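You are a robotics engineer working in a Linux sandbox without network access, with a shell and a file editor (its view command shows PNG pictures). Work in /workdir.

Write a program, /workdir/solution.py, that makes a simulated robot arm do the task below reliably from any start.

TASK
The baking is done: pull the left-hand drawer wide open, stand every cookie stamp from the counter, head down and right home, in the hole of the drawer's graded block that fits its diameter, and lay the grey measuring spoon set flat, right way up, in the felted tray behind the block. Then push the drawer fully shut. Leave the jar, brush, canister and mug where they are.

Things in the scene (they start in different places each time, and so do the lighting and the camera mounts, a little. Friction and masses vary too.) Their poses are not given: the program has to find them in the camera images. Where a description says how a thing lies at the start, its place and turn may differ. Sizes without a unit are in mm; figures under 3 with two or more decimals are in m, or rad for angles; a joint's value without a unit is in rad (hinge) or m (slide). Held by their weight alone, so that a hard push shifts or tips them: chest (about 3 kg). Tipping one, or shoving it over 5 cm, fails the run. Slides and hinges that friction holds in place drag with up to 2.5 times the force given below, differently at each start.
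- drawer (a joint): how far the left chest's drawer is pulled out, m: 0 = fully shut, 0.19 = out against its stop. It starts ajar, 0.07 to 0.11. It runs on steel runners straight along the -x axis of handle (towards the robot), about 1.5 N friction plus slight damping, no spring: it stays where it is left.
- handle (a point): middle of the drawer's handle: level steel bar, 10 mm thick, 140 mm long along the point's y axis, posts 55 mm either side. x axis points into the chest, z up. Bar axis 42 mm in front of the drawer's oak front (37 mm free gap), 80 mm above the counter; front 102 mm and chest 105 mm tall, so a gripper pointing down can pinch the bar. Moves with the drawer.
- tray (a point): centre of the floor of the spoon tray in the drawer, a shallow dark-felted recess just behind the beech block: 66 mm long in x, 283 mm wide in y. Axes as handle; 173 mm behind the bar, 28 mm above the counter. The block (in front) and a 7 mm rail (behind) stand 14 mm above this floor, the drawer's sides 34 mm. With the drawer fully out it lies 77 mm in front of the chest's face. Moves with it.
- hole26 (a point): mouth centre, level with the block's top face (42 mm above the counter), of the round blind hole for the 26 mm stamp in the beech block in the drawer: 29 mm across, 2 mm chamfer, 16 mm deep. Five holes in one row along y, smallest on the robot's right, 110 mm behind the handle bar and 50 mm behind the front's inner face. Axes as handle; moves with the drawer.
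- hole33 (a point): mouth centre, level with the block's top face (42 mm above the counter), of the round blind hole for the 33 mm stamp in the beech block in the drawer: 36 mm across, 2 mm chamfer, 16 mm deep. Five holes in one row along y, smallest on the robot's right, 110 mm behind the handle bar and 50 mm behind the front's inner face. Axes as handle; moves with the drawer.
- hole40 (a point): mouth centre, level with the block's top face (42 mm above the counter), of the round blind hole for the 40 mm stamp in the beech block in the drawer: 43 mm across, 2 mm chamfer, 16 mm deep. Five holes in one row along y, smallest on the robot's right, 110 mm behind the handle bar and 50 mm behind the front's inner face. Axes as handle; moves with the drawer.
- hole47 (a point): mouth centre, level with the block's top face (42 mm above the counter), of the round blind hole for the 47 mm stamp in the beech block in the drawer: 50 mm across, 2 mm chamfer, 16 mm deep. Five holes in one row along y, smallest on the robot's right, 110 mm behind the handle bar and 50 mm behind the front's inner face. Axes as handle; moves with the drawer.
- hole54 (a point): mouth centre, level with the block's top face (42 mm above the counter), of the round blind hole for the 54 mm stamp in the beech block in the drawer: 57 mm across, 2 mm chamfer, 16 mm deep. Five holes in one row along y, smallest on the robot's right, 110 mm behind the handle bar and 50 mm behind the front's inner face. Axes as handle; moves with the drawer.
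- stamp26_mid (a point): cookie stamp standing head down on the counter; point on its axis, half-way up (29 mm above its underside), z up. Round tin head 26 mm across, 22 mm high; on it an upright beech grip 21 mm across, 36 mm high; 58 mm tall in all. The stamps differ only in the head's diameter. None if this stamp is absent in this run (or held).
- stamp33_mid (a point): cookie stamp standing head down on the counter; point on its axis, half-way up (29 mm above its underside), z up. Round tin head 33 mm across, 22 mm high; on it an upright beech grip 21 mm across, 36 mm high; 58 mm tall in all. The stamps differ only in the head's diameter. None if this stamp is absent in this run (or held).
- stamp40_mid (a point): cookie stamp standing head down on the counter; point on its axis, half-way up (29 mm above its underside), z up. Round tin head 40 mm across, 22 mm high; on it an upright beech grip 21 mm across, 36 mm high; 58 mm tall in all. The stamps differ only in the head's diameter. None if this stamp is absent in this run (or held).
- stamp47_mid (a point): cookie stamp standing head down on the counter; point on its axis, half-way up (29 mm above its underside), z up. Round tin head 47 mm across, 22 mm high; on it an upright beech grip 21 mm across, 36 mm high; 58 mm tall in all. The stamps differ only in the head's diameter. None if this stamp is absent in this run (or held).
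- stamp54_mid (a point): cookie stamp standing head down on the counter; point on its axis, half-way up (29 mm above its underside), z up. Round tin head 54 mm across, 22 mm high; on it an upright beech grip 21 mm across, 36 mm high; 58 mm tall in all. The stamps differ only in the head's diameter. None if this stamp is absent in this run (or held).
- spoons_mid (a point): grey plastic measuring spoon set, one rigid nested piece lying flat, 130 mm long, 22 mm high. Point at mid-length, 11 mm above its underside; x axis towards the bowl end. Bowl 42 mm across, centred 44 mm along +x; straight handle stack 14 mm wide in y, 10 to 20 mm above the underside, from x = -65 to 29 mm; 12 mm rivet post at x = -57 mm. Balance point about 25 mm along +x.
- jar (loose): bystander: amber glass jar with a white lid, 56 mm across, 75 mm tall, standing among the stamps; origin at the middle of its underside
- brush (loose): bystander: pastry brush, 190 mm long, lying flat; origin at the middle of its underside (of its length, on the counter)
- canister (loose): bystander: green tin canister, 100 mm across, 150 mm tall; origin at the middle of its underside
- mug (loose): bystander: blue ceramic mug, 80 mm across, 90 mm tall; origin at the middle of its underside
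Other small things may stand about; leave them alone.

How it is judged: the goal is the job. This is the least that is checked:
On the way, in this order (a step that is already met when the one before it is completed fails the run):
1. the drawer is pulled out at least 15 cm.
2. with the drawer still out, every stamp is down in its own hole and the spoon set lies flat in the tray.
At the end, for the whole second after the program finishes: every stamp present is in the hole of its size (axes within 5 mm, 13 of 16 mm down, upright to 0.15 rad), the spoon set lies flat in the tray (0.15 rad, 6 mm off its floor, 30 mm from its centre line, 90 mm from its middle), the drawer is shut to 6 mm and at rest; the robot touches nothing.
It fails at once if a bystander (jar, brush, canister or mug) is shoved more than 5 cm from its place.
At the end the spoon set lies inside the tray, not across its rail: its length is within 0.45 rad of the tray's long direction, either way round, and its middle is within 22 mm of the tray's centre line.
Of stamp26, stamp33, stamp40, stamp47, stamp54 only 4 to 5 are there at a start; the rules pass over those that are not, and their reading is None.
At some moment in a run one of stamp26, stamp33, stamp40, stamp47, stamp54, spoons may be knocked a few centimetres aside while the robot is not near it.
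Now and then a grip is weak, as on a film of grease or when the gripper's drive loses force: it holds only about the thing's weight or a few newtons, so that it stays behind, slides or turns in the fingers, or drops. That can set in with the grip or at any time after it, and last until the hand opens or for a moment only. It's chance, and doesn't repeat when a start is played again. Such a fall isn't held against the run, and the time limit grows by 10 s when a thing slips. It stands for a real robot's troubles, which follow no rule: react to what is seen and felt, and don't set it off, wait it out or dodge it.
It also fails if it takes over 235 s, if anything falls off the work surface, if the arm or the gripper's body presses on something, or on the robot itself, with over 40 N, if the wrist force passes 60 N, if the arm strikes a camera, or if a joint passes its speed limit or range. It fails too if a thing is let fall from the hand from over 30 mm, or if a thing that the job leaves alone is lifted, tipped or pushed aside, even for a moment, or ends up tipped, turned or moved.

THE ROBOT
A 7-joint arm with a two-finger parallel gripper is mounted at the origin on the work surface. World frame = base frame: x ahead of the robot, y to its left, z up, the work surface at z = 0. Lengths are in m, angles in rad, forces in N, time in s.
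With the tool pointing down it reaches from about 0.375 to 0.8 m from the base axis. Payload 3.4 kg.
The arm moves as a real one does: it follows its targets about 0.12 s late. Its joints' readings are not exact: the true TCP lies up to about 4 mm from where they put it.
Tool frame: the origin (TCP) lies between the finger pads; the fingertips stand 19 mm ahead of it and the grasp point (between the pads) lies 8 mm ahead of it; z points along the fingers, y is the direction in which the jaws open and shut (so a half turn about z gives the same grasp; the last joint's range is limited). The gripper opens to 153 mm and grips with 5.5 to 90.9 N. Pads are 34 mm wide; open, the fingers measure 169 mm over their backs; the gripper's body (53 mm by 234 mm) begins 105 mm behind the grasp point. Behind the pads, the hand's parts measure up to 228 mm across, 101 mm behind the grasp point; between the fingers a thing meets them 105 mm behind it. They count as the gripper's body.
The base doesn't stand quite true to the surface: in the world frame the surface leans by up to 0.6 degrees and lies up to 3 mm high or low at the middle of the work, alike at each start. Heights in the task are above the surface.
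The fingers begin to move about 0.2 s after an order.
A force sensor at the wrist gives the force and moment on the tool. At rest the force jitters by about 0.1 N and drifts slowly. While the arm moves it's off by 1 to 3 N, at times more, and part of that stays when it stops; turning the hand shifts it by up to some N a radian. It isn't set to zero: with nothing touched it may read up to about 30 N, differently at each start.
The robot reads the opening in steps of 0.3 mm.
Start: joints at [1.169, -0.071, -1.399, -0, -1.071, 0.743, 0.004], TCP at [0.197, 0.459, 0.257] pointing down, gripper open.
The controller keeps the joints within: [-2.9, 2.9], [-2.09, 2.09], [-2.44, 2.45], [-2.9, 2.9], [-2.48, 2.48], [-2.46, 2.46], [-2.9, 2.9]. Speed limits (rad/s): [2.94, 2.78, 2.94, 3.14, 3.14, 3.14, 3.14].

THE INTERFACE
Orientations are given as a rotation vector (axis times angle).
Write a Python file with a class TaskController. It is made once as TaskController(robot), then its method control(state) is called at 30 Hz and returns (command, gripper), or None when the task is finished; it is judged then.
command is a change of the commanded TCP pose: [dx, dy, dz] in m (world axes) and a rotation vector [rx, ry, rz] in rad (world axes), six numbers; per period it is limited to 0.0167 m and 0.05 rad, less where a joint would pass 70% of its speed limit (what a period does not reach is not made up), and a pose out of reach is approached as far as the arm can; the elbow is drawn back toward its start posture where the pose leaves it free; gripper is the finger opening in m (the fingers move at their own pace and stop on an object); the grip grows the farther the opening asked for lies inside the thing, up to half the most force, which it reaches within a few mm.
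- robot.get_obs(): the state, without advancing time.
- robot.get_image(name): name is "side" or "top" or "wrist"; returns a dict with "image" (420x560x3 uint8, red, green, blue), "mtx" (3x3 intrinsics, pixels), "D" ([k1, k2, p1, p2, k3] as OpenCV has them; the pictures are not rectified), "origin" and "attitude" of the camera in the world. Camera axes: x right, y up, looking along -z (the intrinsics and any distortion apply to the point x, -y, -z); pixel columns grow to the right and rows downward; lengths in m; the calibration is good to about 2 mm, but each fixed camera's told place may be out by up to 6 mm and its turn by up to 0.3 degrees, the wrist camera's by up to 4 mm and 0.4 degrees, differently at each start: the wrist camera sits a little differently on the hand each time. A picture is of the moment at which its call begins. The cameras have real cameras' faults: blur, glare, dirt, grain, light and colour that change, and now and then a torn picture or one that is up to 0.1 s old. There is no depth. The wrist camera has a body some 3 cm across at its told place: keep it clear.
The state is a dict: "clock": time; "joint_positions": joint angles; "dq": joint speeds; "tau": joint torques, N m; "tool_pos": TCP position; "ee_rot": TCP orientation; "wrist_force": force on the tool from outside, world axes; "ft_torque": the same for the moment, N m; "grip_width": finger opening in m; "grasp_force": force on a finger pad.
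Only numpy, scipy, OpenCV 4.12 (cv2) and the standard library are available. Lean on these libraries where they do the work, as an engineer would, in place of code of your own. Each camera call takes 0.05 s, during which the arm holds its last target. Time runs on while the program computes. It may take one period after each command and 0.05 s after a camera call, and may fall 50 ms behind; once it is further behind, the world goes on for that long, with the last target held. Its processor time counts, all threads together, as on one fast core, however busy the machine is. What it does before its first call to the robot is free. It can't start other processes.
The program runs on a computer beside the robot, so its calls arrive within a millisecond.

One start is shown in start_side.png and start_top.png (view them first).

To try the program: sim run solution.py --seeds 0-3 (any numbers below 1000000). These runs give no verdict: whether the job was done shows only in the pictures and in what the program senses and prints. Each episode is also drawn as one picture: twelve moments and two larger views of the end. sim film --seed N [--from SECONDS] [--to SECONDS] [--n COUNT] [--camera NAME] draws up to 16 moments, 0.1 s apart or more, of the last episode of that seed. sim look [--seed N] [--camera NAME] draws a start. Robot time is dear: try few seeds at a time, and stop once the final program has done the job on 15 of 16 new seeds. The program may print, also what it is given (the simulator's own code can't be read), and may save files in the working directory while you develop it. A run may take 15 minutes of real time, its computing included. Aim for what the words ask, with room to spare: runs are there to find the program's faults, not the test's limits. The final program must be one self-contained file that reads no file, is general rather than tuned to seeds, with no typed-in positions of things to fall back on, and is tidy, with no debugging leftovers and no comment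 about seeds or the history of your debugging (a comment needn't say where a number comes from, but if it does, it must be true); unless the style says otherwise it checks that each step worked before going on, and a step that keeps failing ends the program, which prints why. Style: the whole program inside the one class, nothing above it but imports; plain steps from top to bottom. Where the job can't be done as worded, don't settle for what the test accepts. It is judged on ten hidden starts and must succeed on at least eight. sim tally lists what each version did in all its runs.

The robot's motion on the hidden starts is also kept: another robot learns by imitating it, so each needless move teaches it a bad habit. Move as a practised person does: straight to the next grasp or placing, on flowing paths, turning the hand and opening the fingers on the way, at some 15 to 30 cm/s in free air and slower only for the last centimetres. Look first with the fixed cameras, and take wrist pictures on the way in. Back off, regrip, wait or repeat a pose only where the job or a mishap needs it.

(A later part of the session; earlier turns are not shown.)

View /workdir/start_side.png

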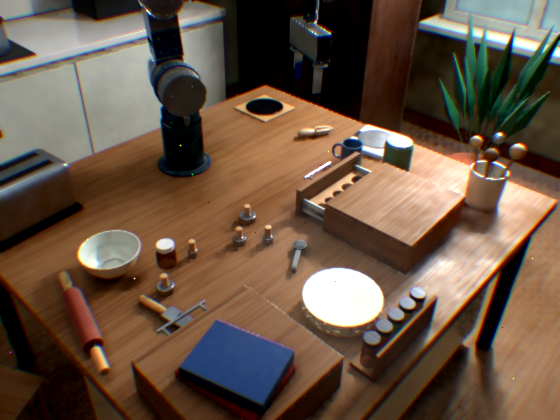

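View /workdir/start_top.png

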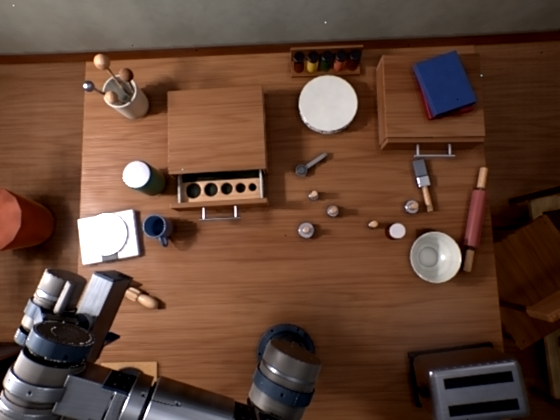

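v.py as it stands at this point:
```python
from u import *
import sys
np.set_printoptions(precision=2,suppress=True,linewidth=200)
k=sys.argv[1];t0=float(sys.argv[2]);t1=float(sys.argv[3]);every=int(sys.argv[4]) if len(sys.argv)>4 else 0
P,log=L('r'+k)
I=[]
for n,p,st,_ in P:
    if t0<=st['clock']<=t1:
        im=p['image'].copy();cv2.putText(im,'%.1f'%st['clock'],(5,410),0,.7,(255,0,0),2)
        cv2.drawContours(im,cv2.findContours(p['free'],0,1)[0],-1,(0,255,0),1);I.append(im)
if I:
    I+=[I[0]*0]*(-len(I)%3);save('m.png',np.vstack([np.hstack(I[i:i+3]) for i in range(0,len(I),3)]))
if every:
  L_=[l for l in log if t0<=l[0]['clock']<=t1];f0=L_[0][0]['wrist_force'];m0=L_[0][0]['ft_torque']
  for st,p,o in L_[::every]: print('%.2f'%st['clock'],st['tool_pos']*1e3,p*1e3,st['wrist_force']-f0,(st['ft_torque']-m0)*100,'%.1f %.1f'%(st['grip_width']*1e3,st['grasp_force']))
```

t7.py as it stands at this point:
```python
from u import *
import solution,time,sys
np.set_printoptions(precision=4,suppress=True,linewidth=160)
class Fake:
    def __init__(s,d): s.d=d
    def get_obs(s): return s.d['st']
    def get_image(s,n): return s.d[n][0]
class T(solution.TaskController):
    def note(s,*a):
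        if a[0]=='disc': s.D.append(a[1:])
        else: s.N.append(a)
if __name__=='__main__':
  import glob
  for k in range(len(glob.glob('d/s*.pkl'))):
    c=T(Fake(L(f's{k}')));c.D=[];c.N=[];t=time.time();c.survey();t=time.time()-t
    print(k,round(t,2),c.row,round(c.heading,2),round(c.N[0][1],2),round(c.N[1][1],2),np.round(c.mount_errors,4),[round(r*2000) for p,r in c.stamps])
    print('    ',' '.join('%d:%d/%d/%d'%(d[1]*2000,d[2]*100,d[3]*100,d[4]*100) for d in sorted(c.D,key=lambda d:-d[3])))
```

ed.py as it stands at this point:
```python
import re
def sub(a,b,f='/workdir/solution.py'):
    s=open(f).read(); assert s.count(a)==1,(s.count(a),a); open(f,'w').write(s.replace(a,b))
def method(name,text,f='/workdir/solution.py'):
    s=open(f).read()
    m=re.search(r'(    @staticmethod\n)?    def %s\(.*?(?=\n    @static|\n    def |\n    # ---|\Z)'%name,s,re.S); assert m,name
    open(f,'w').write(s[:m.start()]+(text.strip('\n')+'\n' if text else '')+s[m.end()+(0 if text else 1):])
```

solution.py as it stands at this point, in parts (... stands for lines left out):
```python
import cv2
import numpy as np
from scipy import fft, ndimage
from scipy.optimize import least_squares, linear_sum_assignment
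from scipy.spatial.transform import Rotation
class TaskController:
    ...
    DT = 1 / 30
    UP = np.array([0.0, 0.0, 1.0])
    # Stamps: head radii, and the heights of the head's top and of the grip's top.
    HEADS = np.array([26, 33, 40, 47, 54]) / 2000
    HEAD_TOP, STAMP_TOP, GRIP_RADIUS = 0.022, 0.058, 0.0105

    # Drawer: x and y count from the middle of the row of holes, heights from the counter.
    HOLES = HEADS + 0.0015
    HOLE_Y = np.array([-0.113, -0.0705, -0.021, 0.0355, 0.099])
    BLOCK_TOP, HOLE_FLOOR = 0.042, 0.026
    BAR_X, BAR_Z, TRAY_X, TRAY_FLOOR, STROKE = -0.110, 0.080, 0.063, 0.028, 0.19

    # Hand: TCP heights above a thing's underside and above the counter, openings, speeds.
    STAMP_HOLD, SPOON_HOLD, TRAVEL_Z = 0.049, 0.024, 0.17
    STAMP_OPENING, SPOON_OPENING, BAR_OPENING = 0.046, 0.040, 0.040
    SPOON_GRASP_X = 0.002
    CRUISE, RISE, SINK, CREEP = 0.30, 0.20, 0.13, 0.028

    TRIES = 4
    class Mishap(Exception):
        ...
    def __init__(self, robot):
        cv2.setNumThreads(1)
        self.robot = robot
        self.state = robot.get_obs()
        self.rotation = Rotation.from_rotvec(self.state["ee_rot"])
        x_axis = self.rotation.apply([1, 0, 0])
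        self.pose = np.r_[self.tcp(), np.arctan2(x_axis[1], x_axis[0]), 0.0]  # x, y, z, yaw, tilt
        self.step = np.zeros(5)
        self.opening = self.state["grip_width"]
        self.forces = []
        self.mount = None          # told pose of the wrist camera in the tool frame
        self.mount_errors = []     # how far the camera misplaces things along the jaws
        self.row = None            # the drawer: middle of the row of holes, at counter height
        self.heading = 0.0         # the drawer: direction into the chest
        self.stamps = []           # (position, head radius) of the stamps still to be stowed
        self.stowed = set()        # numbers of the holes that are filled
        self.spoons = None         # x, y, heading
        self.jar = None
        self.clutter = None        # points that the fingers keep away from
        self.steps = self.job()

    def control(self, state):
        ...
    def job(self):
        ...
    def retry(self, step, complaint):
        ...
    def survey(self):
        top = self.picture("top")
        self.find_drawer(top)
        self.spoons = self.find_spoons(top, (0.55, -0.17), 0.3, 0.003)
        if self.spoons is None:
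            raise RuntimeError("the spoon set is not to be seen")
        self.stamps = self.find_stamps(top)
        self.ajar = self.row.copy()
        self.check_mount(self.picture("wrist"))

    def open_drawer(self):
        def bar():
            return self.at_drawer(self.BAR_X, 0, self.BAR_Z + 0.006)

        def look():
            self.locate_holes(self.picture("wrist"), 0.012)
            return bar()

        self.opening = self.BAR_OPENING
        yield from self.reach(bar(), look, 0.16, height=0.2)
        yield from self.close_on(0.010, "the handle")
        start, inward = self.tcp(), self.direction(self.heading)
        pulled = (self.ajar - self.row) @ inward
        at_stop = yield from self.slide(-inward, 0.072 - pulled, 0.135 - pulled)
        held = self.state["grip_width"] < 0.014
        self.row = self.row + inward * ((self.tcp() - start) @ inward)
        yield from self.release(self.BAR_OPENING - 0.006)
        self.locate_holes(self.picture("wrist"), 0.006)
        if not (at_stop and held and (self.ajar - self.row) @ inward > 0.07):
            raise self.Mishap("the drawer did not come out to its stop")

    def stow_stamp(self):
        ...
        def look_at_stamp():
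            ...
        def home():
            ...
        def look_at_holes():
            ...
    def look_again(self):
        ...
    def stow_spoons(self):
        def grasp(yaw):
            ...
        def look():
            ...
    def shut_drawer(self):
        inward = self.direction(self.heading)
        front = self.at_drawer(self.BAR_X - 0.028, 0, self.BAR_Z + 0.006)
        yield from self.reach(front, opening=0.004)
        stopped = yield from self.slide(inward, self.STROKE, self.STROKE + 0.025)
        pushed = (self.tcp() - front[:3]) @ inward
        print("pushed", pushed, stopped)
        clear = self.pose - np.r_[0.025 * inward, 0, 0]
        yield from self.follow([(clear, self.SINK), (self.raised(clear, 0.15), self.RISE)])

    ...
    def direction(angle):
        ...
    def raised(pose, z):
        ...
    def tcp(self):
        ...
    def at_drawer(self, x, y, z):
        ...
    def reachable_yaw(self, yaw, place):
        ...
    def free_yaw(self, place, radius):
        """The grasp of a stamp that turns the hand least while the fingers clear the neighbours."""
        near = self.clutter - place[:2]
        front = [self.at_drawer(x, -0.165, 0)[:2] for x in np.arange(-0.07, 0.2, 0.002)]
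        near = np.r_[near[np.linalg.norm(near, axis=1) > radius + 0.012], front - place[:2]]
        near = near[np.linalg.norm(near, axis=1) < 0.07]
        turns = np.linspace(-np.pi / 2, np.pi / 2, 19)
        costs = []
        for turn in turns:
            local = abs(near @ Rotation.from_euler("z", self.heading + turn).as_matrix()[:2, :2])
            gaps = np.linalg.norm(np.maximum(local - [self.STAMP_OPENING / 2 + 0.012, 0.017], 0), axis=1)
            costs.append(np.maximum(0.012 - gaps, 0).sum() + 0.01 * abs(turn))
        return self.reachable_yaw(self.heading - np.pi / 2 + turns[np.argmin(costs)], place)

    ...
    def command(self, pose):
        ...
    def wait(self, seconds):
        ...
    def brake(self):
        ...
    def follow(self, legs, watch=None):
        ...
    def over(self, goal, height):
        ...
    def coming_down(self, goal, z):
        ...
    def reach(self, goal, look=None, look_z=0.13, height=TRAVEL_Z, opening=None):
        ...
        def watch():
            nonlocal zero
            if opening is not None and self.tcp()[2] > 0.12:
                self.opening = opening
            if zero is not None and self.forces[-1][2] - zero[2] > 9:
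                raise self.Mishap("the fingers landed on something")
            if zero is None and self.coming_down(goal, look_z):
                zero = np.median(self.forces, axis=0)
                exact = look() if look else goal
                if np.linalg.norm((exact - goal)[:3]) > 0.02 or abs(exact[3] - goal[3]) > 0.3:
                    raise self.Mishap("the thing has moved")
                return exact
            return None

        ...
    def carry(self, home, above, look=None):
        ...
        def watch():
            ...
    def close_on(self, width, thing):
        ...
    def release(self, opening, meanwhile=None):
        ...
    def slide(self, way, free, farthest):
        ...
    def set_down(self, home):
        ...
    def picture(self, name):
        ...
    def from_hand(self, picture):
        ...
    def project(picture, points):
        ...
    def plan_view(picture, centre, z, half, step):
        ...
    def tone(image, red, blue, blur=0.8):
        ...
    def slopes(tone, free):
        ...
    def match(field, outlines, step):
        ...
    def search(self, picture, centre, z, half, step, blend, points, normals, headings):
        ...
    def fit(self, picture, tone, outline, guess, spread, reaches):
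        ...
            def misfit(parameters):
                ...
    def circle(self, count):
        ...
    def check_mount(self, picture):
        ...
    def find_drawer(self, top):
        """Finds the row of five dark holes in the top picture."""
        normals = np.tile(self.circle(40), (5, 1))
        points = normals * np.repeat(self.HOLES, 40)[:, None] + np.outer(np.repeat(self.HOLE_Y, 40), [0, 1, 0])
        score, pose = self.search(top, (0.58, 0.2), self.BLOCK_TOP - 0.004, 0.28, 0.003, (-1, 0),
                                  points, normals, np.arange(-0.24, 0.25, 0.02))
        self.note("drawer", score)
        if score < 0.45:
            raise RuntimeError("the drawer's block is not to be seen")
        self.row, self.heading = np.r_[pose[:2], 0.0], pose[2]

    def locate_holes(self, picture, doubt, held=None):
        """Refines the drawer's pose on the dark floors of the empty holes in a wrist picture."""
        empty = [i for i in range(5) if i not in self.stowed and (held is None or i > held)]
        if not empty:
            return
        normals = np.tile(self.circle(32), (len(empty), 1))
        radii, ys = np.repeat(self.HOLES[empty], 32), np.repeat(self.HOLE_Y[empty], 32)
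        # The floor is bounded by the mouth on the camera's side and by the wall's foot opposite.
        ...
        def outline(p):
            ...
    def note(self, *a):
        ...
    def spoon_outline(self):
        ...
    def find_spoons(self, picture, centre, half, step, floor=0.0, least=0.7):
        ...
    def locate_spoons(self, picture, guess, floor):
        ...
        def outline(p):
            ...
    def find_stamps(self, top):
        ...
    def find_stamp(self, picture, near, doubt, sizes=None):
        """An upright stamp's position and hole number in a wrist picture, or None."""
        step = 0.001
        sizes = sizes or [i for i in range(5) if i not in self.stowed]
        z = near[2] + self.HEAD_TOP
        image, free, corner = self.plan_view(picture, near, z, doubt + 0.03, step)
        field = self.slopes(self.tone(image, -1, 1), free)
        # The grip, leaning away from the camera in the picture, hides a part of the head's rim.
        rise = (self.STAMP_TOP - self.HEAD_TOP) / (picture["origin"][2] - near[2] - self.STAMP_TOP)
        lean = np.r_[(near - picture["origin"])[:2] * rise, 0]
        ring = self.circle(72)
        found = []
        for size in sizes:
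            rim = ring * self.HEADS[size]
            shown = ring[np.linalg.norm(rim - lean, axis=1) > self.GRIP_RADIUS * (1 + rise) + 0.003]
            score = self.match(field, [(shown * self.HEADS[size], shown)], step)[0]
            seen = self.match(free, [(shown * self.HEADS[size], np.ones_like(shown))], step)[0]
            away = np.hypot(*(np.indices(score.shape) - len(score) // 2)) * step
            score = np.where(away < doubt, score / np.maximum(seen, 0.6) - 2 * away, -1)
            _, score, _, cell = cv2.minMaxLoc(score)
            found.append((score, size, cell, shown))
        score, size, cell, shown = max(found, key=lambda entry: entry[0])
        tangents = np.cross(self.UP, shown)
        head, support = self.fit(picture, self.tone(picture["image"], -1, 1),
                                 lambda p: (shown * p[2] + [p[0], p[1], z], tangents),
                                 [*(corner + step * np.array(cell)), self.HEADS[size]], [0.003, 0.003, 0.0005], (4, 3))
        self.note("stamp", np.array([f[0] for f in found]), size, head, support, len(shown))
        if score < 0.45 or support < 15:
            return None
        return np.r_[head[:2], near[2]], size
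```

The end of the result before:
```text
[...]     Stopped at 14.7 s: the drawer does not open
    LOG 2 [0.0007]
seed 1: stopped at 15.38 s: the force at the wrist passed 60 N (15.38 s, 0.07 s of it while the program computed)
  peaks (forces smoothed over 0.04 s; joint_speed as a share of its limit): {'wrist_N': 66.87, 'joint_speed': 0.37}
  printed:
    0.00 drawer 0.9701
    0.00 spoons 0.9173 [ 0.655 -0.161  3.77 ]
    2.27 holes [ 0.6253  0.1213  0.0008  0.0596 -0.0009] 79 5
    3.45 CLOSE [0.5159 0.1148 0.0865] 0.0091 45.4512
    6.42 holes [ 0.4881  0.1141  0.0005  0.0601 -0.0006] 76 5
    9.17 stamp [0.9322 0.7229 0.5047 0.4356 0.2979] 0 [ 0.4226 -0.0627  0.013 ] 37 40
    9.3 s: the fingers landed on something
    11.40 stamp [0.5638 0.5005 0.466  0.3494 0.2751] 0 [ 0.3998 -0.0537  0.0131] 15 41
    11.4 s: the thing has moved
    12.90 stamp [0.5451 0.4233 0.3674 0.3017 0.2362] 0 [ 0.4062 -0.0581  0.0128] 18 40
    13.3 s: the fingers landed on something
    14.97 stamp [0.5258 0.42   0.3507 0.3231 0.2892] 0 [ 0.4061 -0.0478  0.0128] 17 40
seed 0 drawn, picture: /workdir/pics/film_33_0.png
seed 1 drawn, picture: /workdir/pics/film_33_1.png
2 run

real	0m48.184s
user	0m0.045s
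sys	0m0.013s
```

```bash
cd /workdir; python3 v.py 2 3 6.2 2; sim film --seed 1 --from 5 --to 15.3 --n 12 --camera wrist
```

```text
3.00 [422.66 162.56  86.66] [421.99 162.38  86.  ] [0. 0. 0.] [0. 0. 0.] 32.5 0.0
3.07 [422.58 162.53  86.53] [421.99 162.38  86.  ] [ 0.23  0.41 -0.06] [-0.21 -1.26  1.11] 19.3 0.0
3.13 [422.22 162.51  86.35] [421.99 162.38  86.  ] [-1.65 -4.01  6.44] [-93.35  40.1   -4.06] 9.4 45.5
3.20 [422.23 162.53  86.32] [421.59 162.39  86.15] [-0.66 -2.31  5.71] [-55.79  16.57  -3.2 ] 9.1 45.4
3.27 [422.22 162.52  86.34] [419.6  162.5   86.36] [ 1.59 -1.45 -0.06] [-39.4  -31.38  -3.84] 9.1 45.4
3.33 [422.   162.54  86.37] [416.   162.69  86.36] [ 3.53 -2.09 -2.69] [-52.24 -69.07  -0.49] 9.1 45.4
3.40 [419.85 162.65  86.37] [410.81 162.97  86.36] [ 3.2  -1.04 -1.28] [-25.57 -79.05   1.44] 9.1 45.4
3.47 [415.42 162.89  86.4 ] [404.02 163.34  86.36] [ 3.54  0.72 -1.74] [  1.59 -81.17   0.76] 9.1 45.4
3.53 [409.13 163.25  86.44] [395.63 163.79  86.36] [ 4.55  1.15 -2.78] [ 12.81 -83.31  -0.74] 9.1 45.4
3.60 [401.29 163.71  86.49] [385.68 164.33  86.36] [ 3.03  0.97 -2.5 ] [ 12.51 -82.74  -3.  ] 9.1 45.4
3.67 [392.15 164.24  86.54] [376.39 164.83  86.36] [ 3.02  0.87 -0.74] [ 14.62 -81.23  -3.94] 9.1 45.4
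3.73 [382.39 164.81  86.59] [368.48 165.25  86.36] [2.73 1.84 0.7 ] [ 35.4  -67.95  -6.21] 9.1 45.4
3.80 [373.26 165.33  86.64] [361.97 165.6   86.36] [2.66 1.21 1.95] [ 30.98 -57.27  -9.79] 9.1 45.4
3.87 [365.56 165.78  86.68] [356.88 165.88  86.36] [2.49 2.04 0.47] [ 31.24 -51.45 -11.34] 9.1 45.4
3.93 [359.53 166.13  86.72] [353.22 166.08  86.36] [ 0.99  2.46 -0.36] [ 35.25 -49.37 -11.47] 9.1 45.4
4.00 [355.16 166.39  86.75] [350.79 166.21  86.36] [ 0.94  2.58 -0.03] [ 37.6  -47.87 -10.22] 9.1 45.4
4.07 [352.28 166.56  86.78] [348.46 166.33  86.36] [1.98 1.76 0.9 ] [ 34.55 -52.05  -8.5 ] 9.1 45.4
4.13 [350.23 166.69  86.78] [346.13 166.46  86.36] [2.68 0.61 0.54] [ 34.58 -58.24  -5.47] 9.1 45.4
4.20 [348.27 166.8   86.8 ] [343.8  166.58  86.36] [3.01 2.17 1.86] [ 49.11 -61.26  -3.19] 9.1 45.4
4.27 [346.12 166.92  86.8 ] [341.47 166.71  86.36] [3.11 2.51 2.68] [ 62.91 -62.46  -3.07] 9.1 45.4
4.33 [343.7  166.99  86.8 ] [339.14 166.83  86.36] [2.21 2.82 3.5 ] [ 56.83 -62.74  -2.97] 9.1 45.4
4.40 [341.19 167.07  86.8 ] [336.81 166.96  86.38] [1.95 3.12 4.23] [ 60.35 -61.53  -2.91] 9.1 45.4
4.47 [338.71 167.18  86.81] [334.48 167.1   86.48] [2.73 3.4  4.25] [ 60.1  -63.93  -2.77] 9.1 45.4
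4.53 [336.23 167.29  86.82] [332.15 167.25  86.6 ] [2.89 3.36 4.27] [ 59.09 -63.05  -2.43] 9.1 45.4
4.60 [333.75 167.38  86.85] [329.82 167.4   86.71] [2.88 3.1  3.8 ] [ 58.59 -61.68  -1.61] 9.1 45.4
4.67 [331.27 167.47  86.87] [327.49 167.54  86.76] [2.47 2.15 2.72] [ 57.61 -60.82  -2.44] 9.1 45.4
4.73 [328.85 167.58  86.88] [325.16 167.66  86.76] [2.87 2.39 3.58] [ 57.51 -60.84  -1.78] 9.1 45.4
4.80 [326.51 167.73  86.9 ] [322.83 167.79  86.79] [2.24 2.53 2.71] [ 57.47 -61.    -1.71] 9.1 45.4
4.87 [324.18 167.85  86.91] [320.5  167.91  86.79] [2.71 2.42 3.03] [ 59.92 -60.38  -3.18] 9.1 45.4
4.93 [322.7  168.03  86.95] [318.17 168.04  86.79] [ 8.05  1.06 -2.13] [  -1.62 -176.36   -1.96] 9.1 45.4
5.00 [321.29 168.05  86.96] [315.84 168.17  86.79] [ 9.02 -0.36 -0.91] [  -9.21 -198.21   -1.52] 9.1 45.4
5.07 [318.92 168.05  86.97] [313.51 168.29  86.79] [ 8.3  -0.54 -1.25] [  -8.11 -186.35    0.09] 9.1 45.4
5.13 [316.45 168.1   86.98] [311.18 168.42  86.79] [ 7.03 -0.39 -1.01] [  -9.3  -182.63    0.5 ] 9.1 45.4
5.20 [314.14 168.25  87.  ] [308.85 168.54  86.79] [ 7.92 -0.85 -0.56] [  -8.95 -183.87   -0.31] 9.1 45.4
5.27 [311.86 168.4   87.01] [306.52 168.67  86.79] [ 8.57 -0.88  0.03] [  -9.23 -185.48   -0.86] 9.1 45.4
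5.33 [309.54 168.54  87.03] [304.19 168.79  86.79] [ 8.09  0.   -0.49] [  -9.12 -186.32   -1.06] 9.1 45.4
5.40 [307.22 168.67  87.04] [301.86 168.92  86.79] [ 7.78  0.34 -0.58] [ -10.64 -186.84   -1.33] 9.1 45.4
5.47 [304.9  168.81  87.04] [299.53 169.04  86.79] [ 7.78 -0.14  0.41] [  -9.72 -188.29   -1.26] 9.1 45.4
5.53 [302.59 168.95  87.06] [297.2  169.17  86.79] [ 8.44 -0.41  0.68] [ -10.48 -188.16   -1.59] 9.1 45.4
5.60 [300.27 169.09  87.07] [294.87 169.29  86.79] [7.94 0.08 0.81] [  -9.39 -188.2    -2.1 ] 9.1 45.4
5.67 [297.97 169.24  87.09] [292.54 169.42  86.79] [ 8.99 -0.13  1.17] [ -10.97 -191.67   -1.75] 9.1 45.4
5.73 [295.65 169.37  87.1 ] [290.21 169.55  86.79] [ 9.03 -0.57  1.7 ] [ -10.96 -191.53   -1.42] 9.1 45.4
5.80 [293.34 169.51  87.11] [289.05 169.61  86.79] [ 8.53 -0.09  0.93] [  -9.9  -190.75   -1.8 ] 9.1 45.4
5.87 [291.27 169.58  87.11] [289.05 169.61  86.79] [ 7.52 -0.42  1.71] [  -9.28 -173.     -3.71] 9.1 45.4
5.93 [290.4  169.61  87.12] [289.05 169.61  86.79] [ 7.91 -0.37  1.72] [ -16.03 -177.09   -4.35] 9.1 45.4
6.00 [289.83 169.44  87.03] [289.05 169.61  86.79] [ 1.31  1.16 -0.19] [ 4.17 -4.52  0.83] 11.7 0.0
6.07 [288.09 168.72  86.8 ] [289.05 169.61  86.79] [-0.36  0.53  0.26] [-1.23  4.37  0.93] 22.9 0.0
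picture: /workdir/pics/part_0_1.png
```

View /workdir/pics/part_0_1.png

```bash
cd /workdir; cat > t10.py <<'E'
from t7 import *
I=[]
for k in range(24):
    c=T(Fake(L(f's{k}')));c.D=[];c.N=[];top=c.picture('top');c.find_drawer(top)
    xs=np.arange(-.1,.09,.001);ys=np.linspace(-.19,.19,191)
    P=np.array([[c.at_drawer(0,0,.105)[:3]+x*c.direction(c.heading)+y*c.direction(c.heading+np.pi/2) for y in ys] for x in xs])
    uv=c.project(top,P.reshape(-1,3)).reshape(len(xs),len(ys),2).astype(np.float32)
    im=cv2.remap(top['image'],uv[...,0],uv[...,1],cv2.INTER_CUBIC)
    t=c.tone(im,1,0,1.0)[:,abs(ys)<.13];g=np.gradient(t,axis=0).mean(1);g[(xs<.01)|(xs>.07)]=0
    i=g.argmax();print(k,xs[i]+.05,g[i])
    im=cv2.resize(im,None,fx=2,fy=1);im[i,::6]=(0,255,0);I.append(im[::-1])
save('m.png',np.vstack([np.hstack(I[i:i+4]) for i in range(0,24,4)]))
E
python3 t10.py
```

View /workdir/m.png

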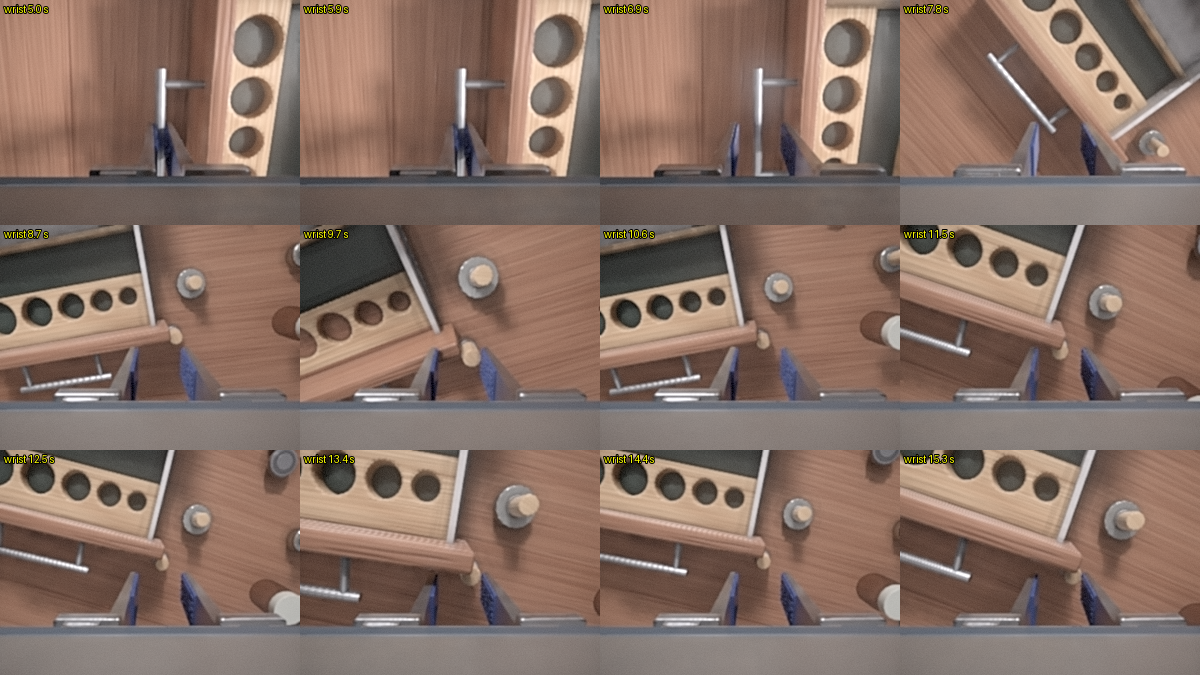

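```text
0 0.09000000000000012 0.10503539
1 0.10100000000000013 0.24035363
2 0.09600000000000013 0.216038
3 0.07800000000000011 0.28642574
4 0.09100000000000012 0.19087783
5 0.0730000000000001 0.15440089
6 0.09500000000000013 0.2265069
7 0.07500000000000011 0.16363971
8 0.10000000000000013 0.19351707
9 0.0700000000000001 0.15860496
10 0.08400000000000012 0.18423913
11 0.10700000000000014 0.08747126
12 0.10100000000000013 0.34777042
13 0.08600000000000012 0.24898961
14 0.10600000000000014 0.14111155
15 0.08800000000000012 0.16381897
16 0.0720000000000001 0.14135031
17 0.09600000000000013 0.16141178
18 0.08600000000000012 0.24990968
19 0.07900000000000011 0.23814033
20 0.09400000000000013 0.23470238
21 0.10500000000000013 0.18101573
22 0.0720000000000001 0.06295633
23 0.09600000000000013 0.15014303
```

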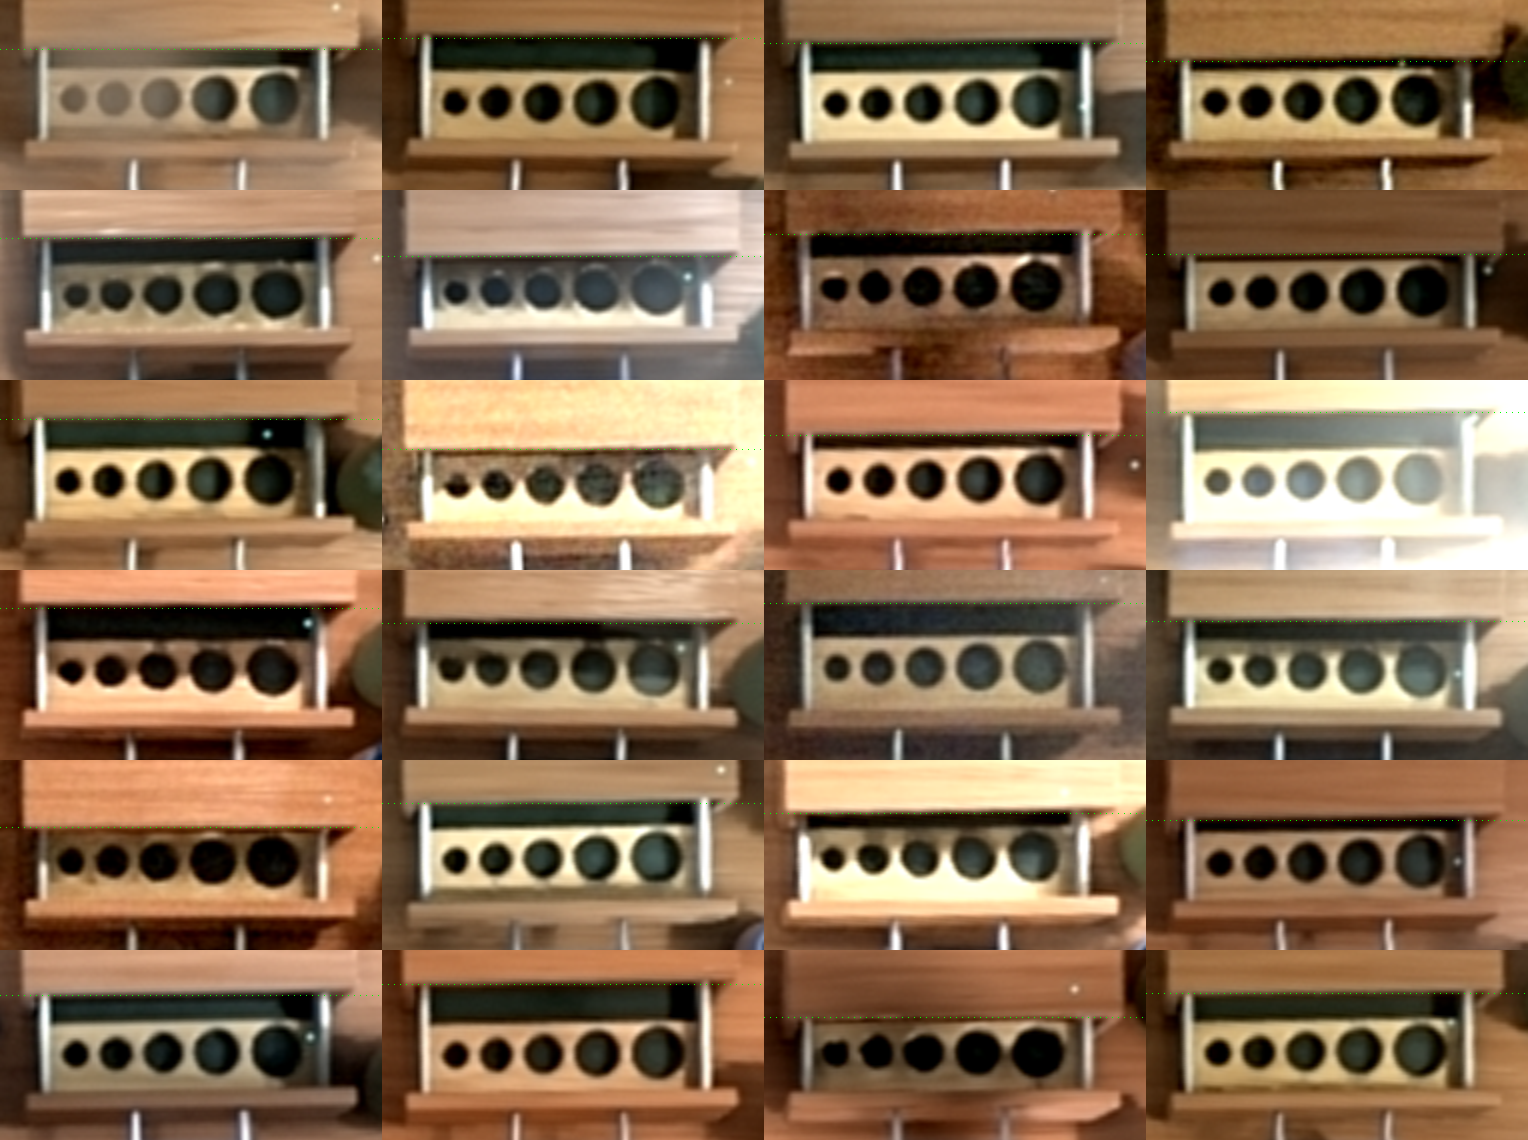

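```bash
cd /workdir; python3 - <<'E'
from ed import *
method('slide','''
    def slide(self, way, distance):
        """Moves the drawer briskly, then gently up to a stop about this far away. True if it met one.

        The chest itself slides under a few newtons more, so the stop is felt as a small rise of the drag.
        """
        start, zero, speed, drags = self.pose[:3], np.median(self.forces, axis=0), 0.0, []
        while True:
            force = np.mean(self.forces[-2:], axis=0) - zero
            left = distance - (self.tcp() - start) @ way
            drags.append(-force @ way)
            rise = drags[-1] - min(np.median(drags[-20:]), 5.5)
            if rise > (3.0 if left < 0.012 else 10.0):
                yield self.command(self.pose + np.r_[way * ((self.tcp() - self.pose[:3]) @ way), 0, 0])
                return left < 0.012
            if left < -0.012 or len(drags) > 300:
                return False
            free = distance - 0.012 - (self.pose[:3] - start) @ way
            speed = min(speed + 0.012, 0.18, np.sqrt(self.CREEP ** 2 + 0.6 * max(free, 0)))
            sideways = force + drags[-1] * way
            give = 0.00005 * (sideways - np.clip(sideways, -3, 3))
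            yield self.command(self.pose + np.r_[way * speed * self.DT + give, 0, 0])
''')
sub('''        pulled = (self.ajar - self.row) @ inward
        at_stop = yield from self.slide(-inward, 0.072 - pulled, 0.135 - pulled)
        held = self.state["grip_width"] < 0.014
        self.row = self.row + inward * ((self.tcp() - start) @ inward)
        yield from self.release(self.BAR_OPENING - 0.006)
        self.locate_holes(self.picture("wrist"), 0.006)
        if not (at_stop and held and (self.ajar - self.row) @ inward > 0.07):
''','''        at_stop = yield from self.slide(-inward, self.STROKE - self.out)
        before, self.row = self.row, self.row + inward * ((self.tcp() - start) @ inward)
        yield from self.release(self.BAR_OPENING - 0.006)
        self.locate_holes(self.picture("wrist"), 0.006)
        self.out += (before - self.row) @ inward
        self.note("out", self.out, at_stop)
        if self.out < self.STROKE - 0.012:
''')
sub('''            raise self.Mishap("the drawer did not come out to its stop")
''','''            raise self.Mishap("the drawer did not come out to its stop")
        self.out = self.STROKE
''')
sub('''        self.ajar = self.row.copy()
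''','')
sub('''        self.stamps = []  ''','''        self.out = 0.0             # the drawer: how far it is pulled out
        self.stamps = []  ''')
sub('''        self.row, self.heading = np.r_[pose[:2], 0.0], pose[2]
''','''        self.row, self.heading = np.r_[pose[:2], 0.0], pose[2]

        # The chest's face is where the drawer's dark inside gives way to the oak top.
        outs = np.arange(0.06, 0.12, 0.001)
        across = np.outer(np.linspace(-0.13, 0.13, 40), self.direction(self.heading + np.pi / 2))
        lines = [self.at_drawer(self.FACE_X - self.STROKE + out, 0, self.CHEST_TOP)[:3] + across for out in outs]
        tones = ndimage.map_coordinates(self.tone(top["image"], 1, 0, 0.5),
                                        self.project(top, np.concatenate(lines)).T[::-1], order=1)
        self.out = outs[ndimage.gaussian_filter1d(tones.reshape(len(outs), -1).mean(axis=1), 2, order=1).argmax()]
''')
sub('''    BLOCK_TOP, HOLE_FLOOR = 0.042, 0.026
''','''    BLOCK_TOP, HOLE_FLOOR = 0.042, 0.026
    FACE_X, CHEST_TOP, HALF_WIDTH = 0.140, 0.105, 0.167
''')
sub('self.slide(inward, self.STROKE, self.STROKE + 0.025)','self.slide(inward, self.out + 0.013)')
sub('''        front = [self.at_drawer(x, -0.165, 0)[:2] for x in np.arange(-0.07, 0.2, 0.002)]
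''','''        edge = [(x, -self.HALF_WIDTH) for x in np.r_[-0.068:-0.05:0.001, self.FACE_X:0.3:0.002]]
        edge += [(x, -0.152) for x in np.arange(-0.05, self.FACE_X, 0.002)]
        edge += [(-0.068, y) for y in np.arange(-self.HALF_WIDTH, -0.1, 0.002)]
        front = [self.at_drawer(x, y, 0)[:2] for x, y in edge]
''')
sub('''                raise self.Mishap("the fingers landed on something")
''','''                self.step = np.zeros(5)
                raise self.Mishap("the fingers landed on something")
''')
sub('score < 0.45 or support','score < 0.6 or support')
E
time sim run dev.py --seeds 0-1
```

```text
seed 0: ran (62.82 s, 0.08 s of it while the program computed)
  peaks (forces smoothed over 0.04 s; joint_speed as a share of its limit): {'wrist_N': 13.52, 'joint_speed': 0.3}
  printed:
    0.00 drawer 0.9626
    0.00 spoons 0.9147 [ 0.589 -0.182  3.25 ]
    1.98 holes [ 0.531   0.1563 -0.001  -0.0617 -0.0006] 59 5
    3.17 CLOSE [0.4216 0.1632 0.0864] 0.0091 45.4569
    4.90 holes [ 0.4322  0.1635  0.002  -0.0592 -0.0011] 86 5
    4.90 out 0.1891 True
    7.98 stamp [0.9619 0.7681 0.7287 0.6464 0.4185] 0 [ 0.4035 -0.4059  0.0125] 37 40
    8.90 stamp [0.9515] 0 [ 0.4043 -0.4071  0.0128] 37 45
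    9.22 CLOSE [ 0.4038 -0.4063  0.0496] 0.0202 45.4349
    12.08 holes [ 0.4311  0.1625  0.001  -0.057  -0.001 ] 77 4
    13.57 SET [-0.0331  0.0436  1.9498] Fmax [1.6 1.1 9.4] n 31 w 0.0202
    15.70 stamp [0.9624 0.7469 0.6779 0.4465] 1 [ 0.4222 -0.1597  0.0166] 42 46
    16.65 stamp [0.9699] 1 [ 0.4226 -0.1592  0.0163] 46 48
    16.97 CLOSE [ 0.4226 -0.1599  0.0495] 0.0202 45.4458
    19.13 holes [ 0.4319  0.1626  0.0003 -0.0568 -0.001 ] 71 3
    21.32 SET [ 0.076   0.1121 -8.835 ] Fmax [ 1.3  0.7 10.2] n 51 w 0.0208
    24.25 stamp [0.9668 0.725  0.4834] 2 [ 0.487  -0.3373  0.0202] 46 54
    25.17 stamp [0.9685] 2 [ 0.4872 -0.3363  0.0197] 47 52
    25.48 CLOSE [ 0.4872 -0.3377  0.0495] 0.0202 45.4413
    28.42 holes [ 0.4324  0.1628  0.0003 -0.0568 -0.0009] 58 2
    30.63 SET [ 0.0806  0.0653 -8.5389] Fmax [1.3 1.5 2.8] n 52 w 0.0205
    32.90 stamp [0.959  0.7882] 3 [ 0.4966 -0.0792  0.0245] 46 62
    33.85 stamp [0.9761] 3 [ 0.4969 -0.078   0.0236] 29 56
    34.17 CLOSE [ 0.4969 -0.0793  0.0495] 0.0202 45.4492
    36.43 holes [ 0.433   0.1631 -0.     -0.057  -0.0008] 30 1
    37.98 SET [-0.0925 -0.0066  1.2205] Fmax [ 1.5  1.1 11.1] n 32 w 0.0202
    41.22 stamp [0.9539] 4 [ 0.3078 -0.3255  0.0279] 51 72
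    42.13 stamp [0.8345] 4 [ 0.3082 -0.3242  0.0272] 24 60
    42.45 CLOSE [ 0.3081 -0.3258  0.0495] 0.0202 45.4495
    47.27 SET [-0.069   0.0778  1.9128] Fmax [ 1.6  1.1 10.2] n 30 w 0.0202
    47.30 spoons 0.9242 [ 0.589 -0.182  3.25 ]
    50.30 spoons 0.9402 [ 0.5815 -0.187   3.25  ]
    50.30 spoonfit [ 0.5841 -0.1861  3.3048] 53
    51.72 CLOSE [ 0.5827 -0.1866  0.0245] 0.0138 45.4374
    55.53 SET [0.2605 0.1692 1.9029] Fmax [ 2.5  1.5 17.9] n 12 w 0.0138
    pushed 0.20288303172212221 True
    Done: 5 stamps and the spoon set are in the shut drawer.
    LOG 4 [0.0007 0.0011 0.0013 0.0011 0.0015 0.0009]
seed 1: ran (48.92 s, 0.23 s of it while the program computed)
  peaks (forces smoothed over 0.04 s; joint_speed as a share of its limit): {'wrist_N': 10.66, 'joint_speed': 0.33}
  printed:
    0.00 drawer 0.9701
    0.00 spoons 0.9173 [ 0.655 -0.161  3.77 ]
    2.26 holes [ 0.6269  0.1211 -0.0018  0.0628 -0.0006] 72 5
    3.44 CLOSE [0.517  0.1142 0.0864] 0.0091 45.4444
    5.28 holes [ 0.526   0.1159  0.0001  0.0618 -0.0006] 76 5
    5.28 out 0.192 True
    7.29 stamp [0.8558 0.6623 0.5509 0.4201 0.3726] 0 [ 0.4231 -0.0626  0.0136] 34 40
    8.21 stamp [0.8873] 0 [ 0.4227 -0.0621  0.0134] 30 45
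    8.53 CLOSE [ 0.4236 -0.0626  0.0495] 0.0202 45.4497
    10.76 holes [ 0.5248  0.1151 -0.0002  0.0632 -0.0005] 73 4
    12.34 SET [ 0.1945  0.0843 -0.8478] Fmax [ 1.3  1.1 11.9] n 34 w 0.0202
    14.97 stamp [0.9469 0.821  0.538  0.4388] 1 [ 0.6291 -0.3452  0.0169] 46 46
    15.0 s: the thing has moved
    16.48 stamp [0.9899 0.843  0.5838 0.4805] 1 [ 0.6295 -0.3459  0.0169] 47 47
    17.39 stamp [0.9775] 1 [ 0.6295 -0.3451  0.0165] 36 48
    17.71 CLOSE [ 0.6299 -0.3461  0.0495] 0.0202 45.4368
    20.38 holes [ 0.5259  0.1153  0.0003  0.062  -0.0003] 60 3
    21.89 SET [-0.1041  0.2916  2.2925] Fmax [ 2.3  4.7 11.6] n 31 w 0.0202
    24.43 stamp [0.9516 0.7966 0.5887] 2 [ 0.525  -0.2858  0.0203] 53 53
    25.34 stamp [0.9803] 2 [ 0.5251 -0.2851  0.0199] 40 52
    25.66 CLOSE [ 0.5252 -0.2859  0.0495] 0.0202 45.4489
    28.26 holes [ 0.5265  0.1154  0.001   0.0618 -0.0004] 48 2
    29.68 SET [0.0205 0.2101 5.9185] Fmax [ 1.8  2.8 10.4] n 28 w 0.0202
    31.74 stamp [0.9529 0.7828] 3 [ 0.501  -0.1018  0.024 ] 62 62
    32.66 stamp [0.9744] 3 [ 0.5013 -0.1009  0.0235] 33 56
    32.98 CLOSE [ 0.5013 -0.1019  0.0495] 0.0202 45.4499
    35.14 holes [0.5278 0.1153 0.0012 0.0615 0.0001] 27 1
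    36.73 SET [-0.0004  0.4089  0.5401] Fmax [ 2.6  4.  11.4] n 33 w 0.0202
    39.96 stamp [0.9425] 4 [ 0.3739 -0.3756  0.0278] 62 72
    40.0 s: the thing has moved
    41.42 stamp [0.9899] 4 [ 0.3737 -0.3755  0.0275] 66 72
    42.38 stamp [0.8223] 4 [ 0.3747 -0.3747  0.0274] 27 60
    42.69 CLOSE [ 0.374  -0.3757  0.0495] 0.0202 45.45
    47.44 SET [-0.1567  0.2375 14.1651] Fmax [ 2.5  2.7 10.2] n 28 w 0.0202
    Stopped at 47.4 s: the stamp did not go down
    LOG 3 [0.0033 0.0033 0.0036 0.0037 0.0037 0.0039 0.0036 0.0034]
seed 0 drawn, picture: /workdir/pics/film_35_0.png
seed 1 drawn, picture: /workdir/pics/film_35_1.png
2 run

real	2m46.811s
user	0m0.036s
sys	0m0.016s
```

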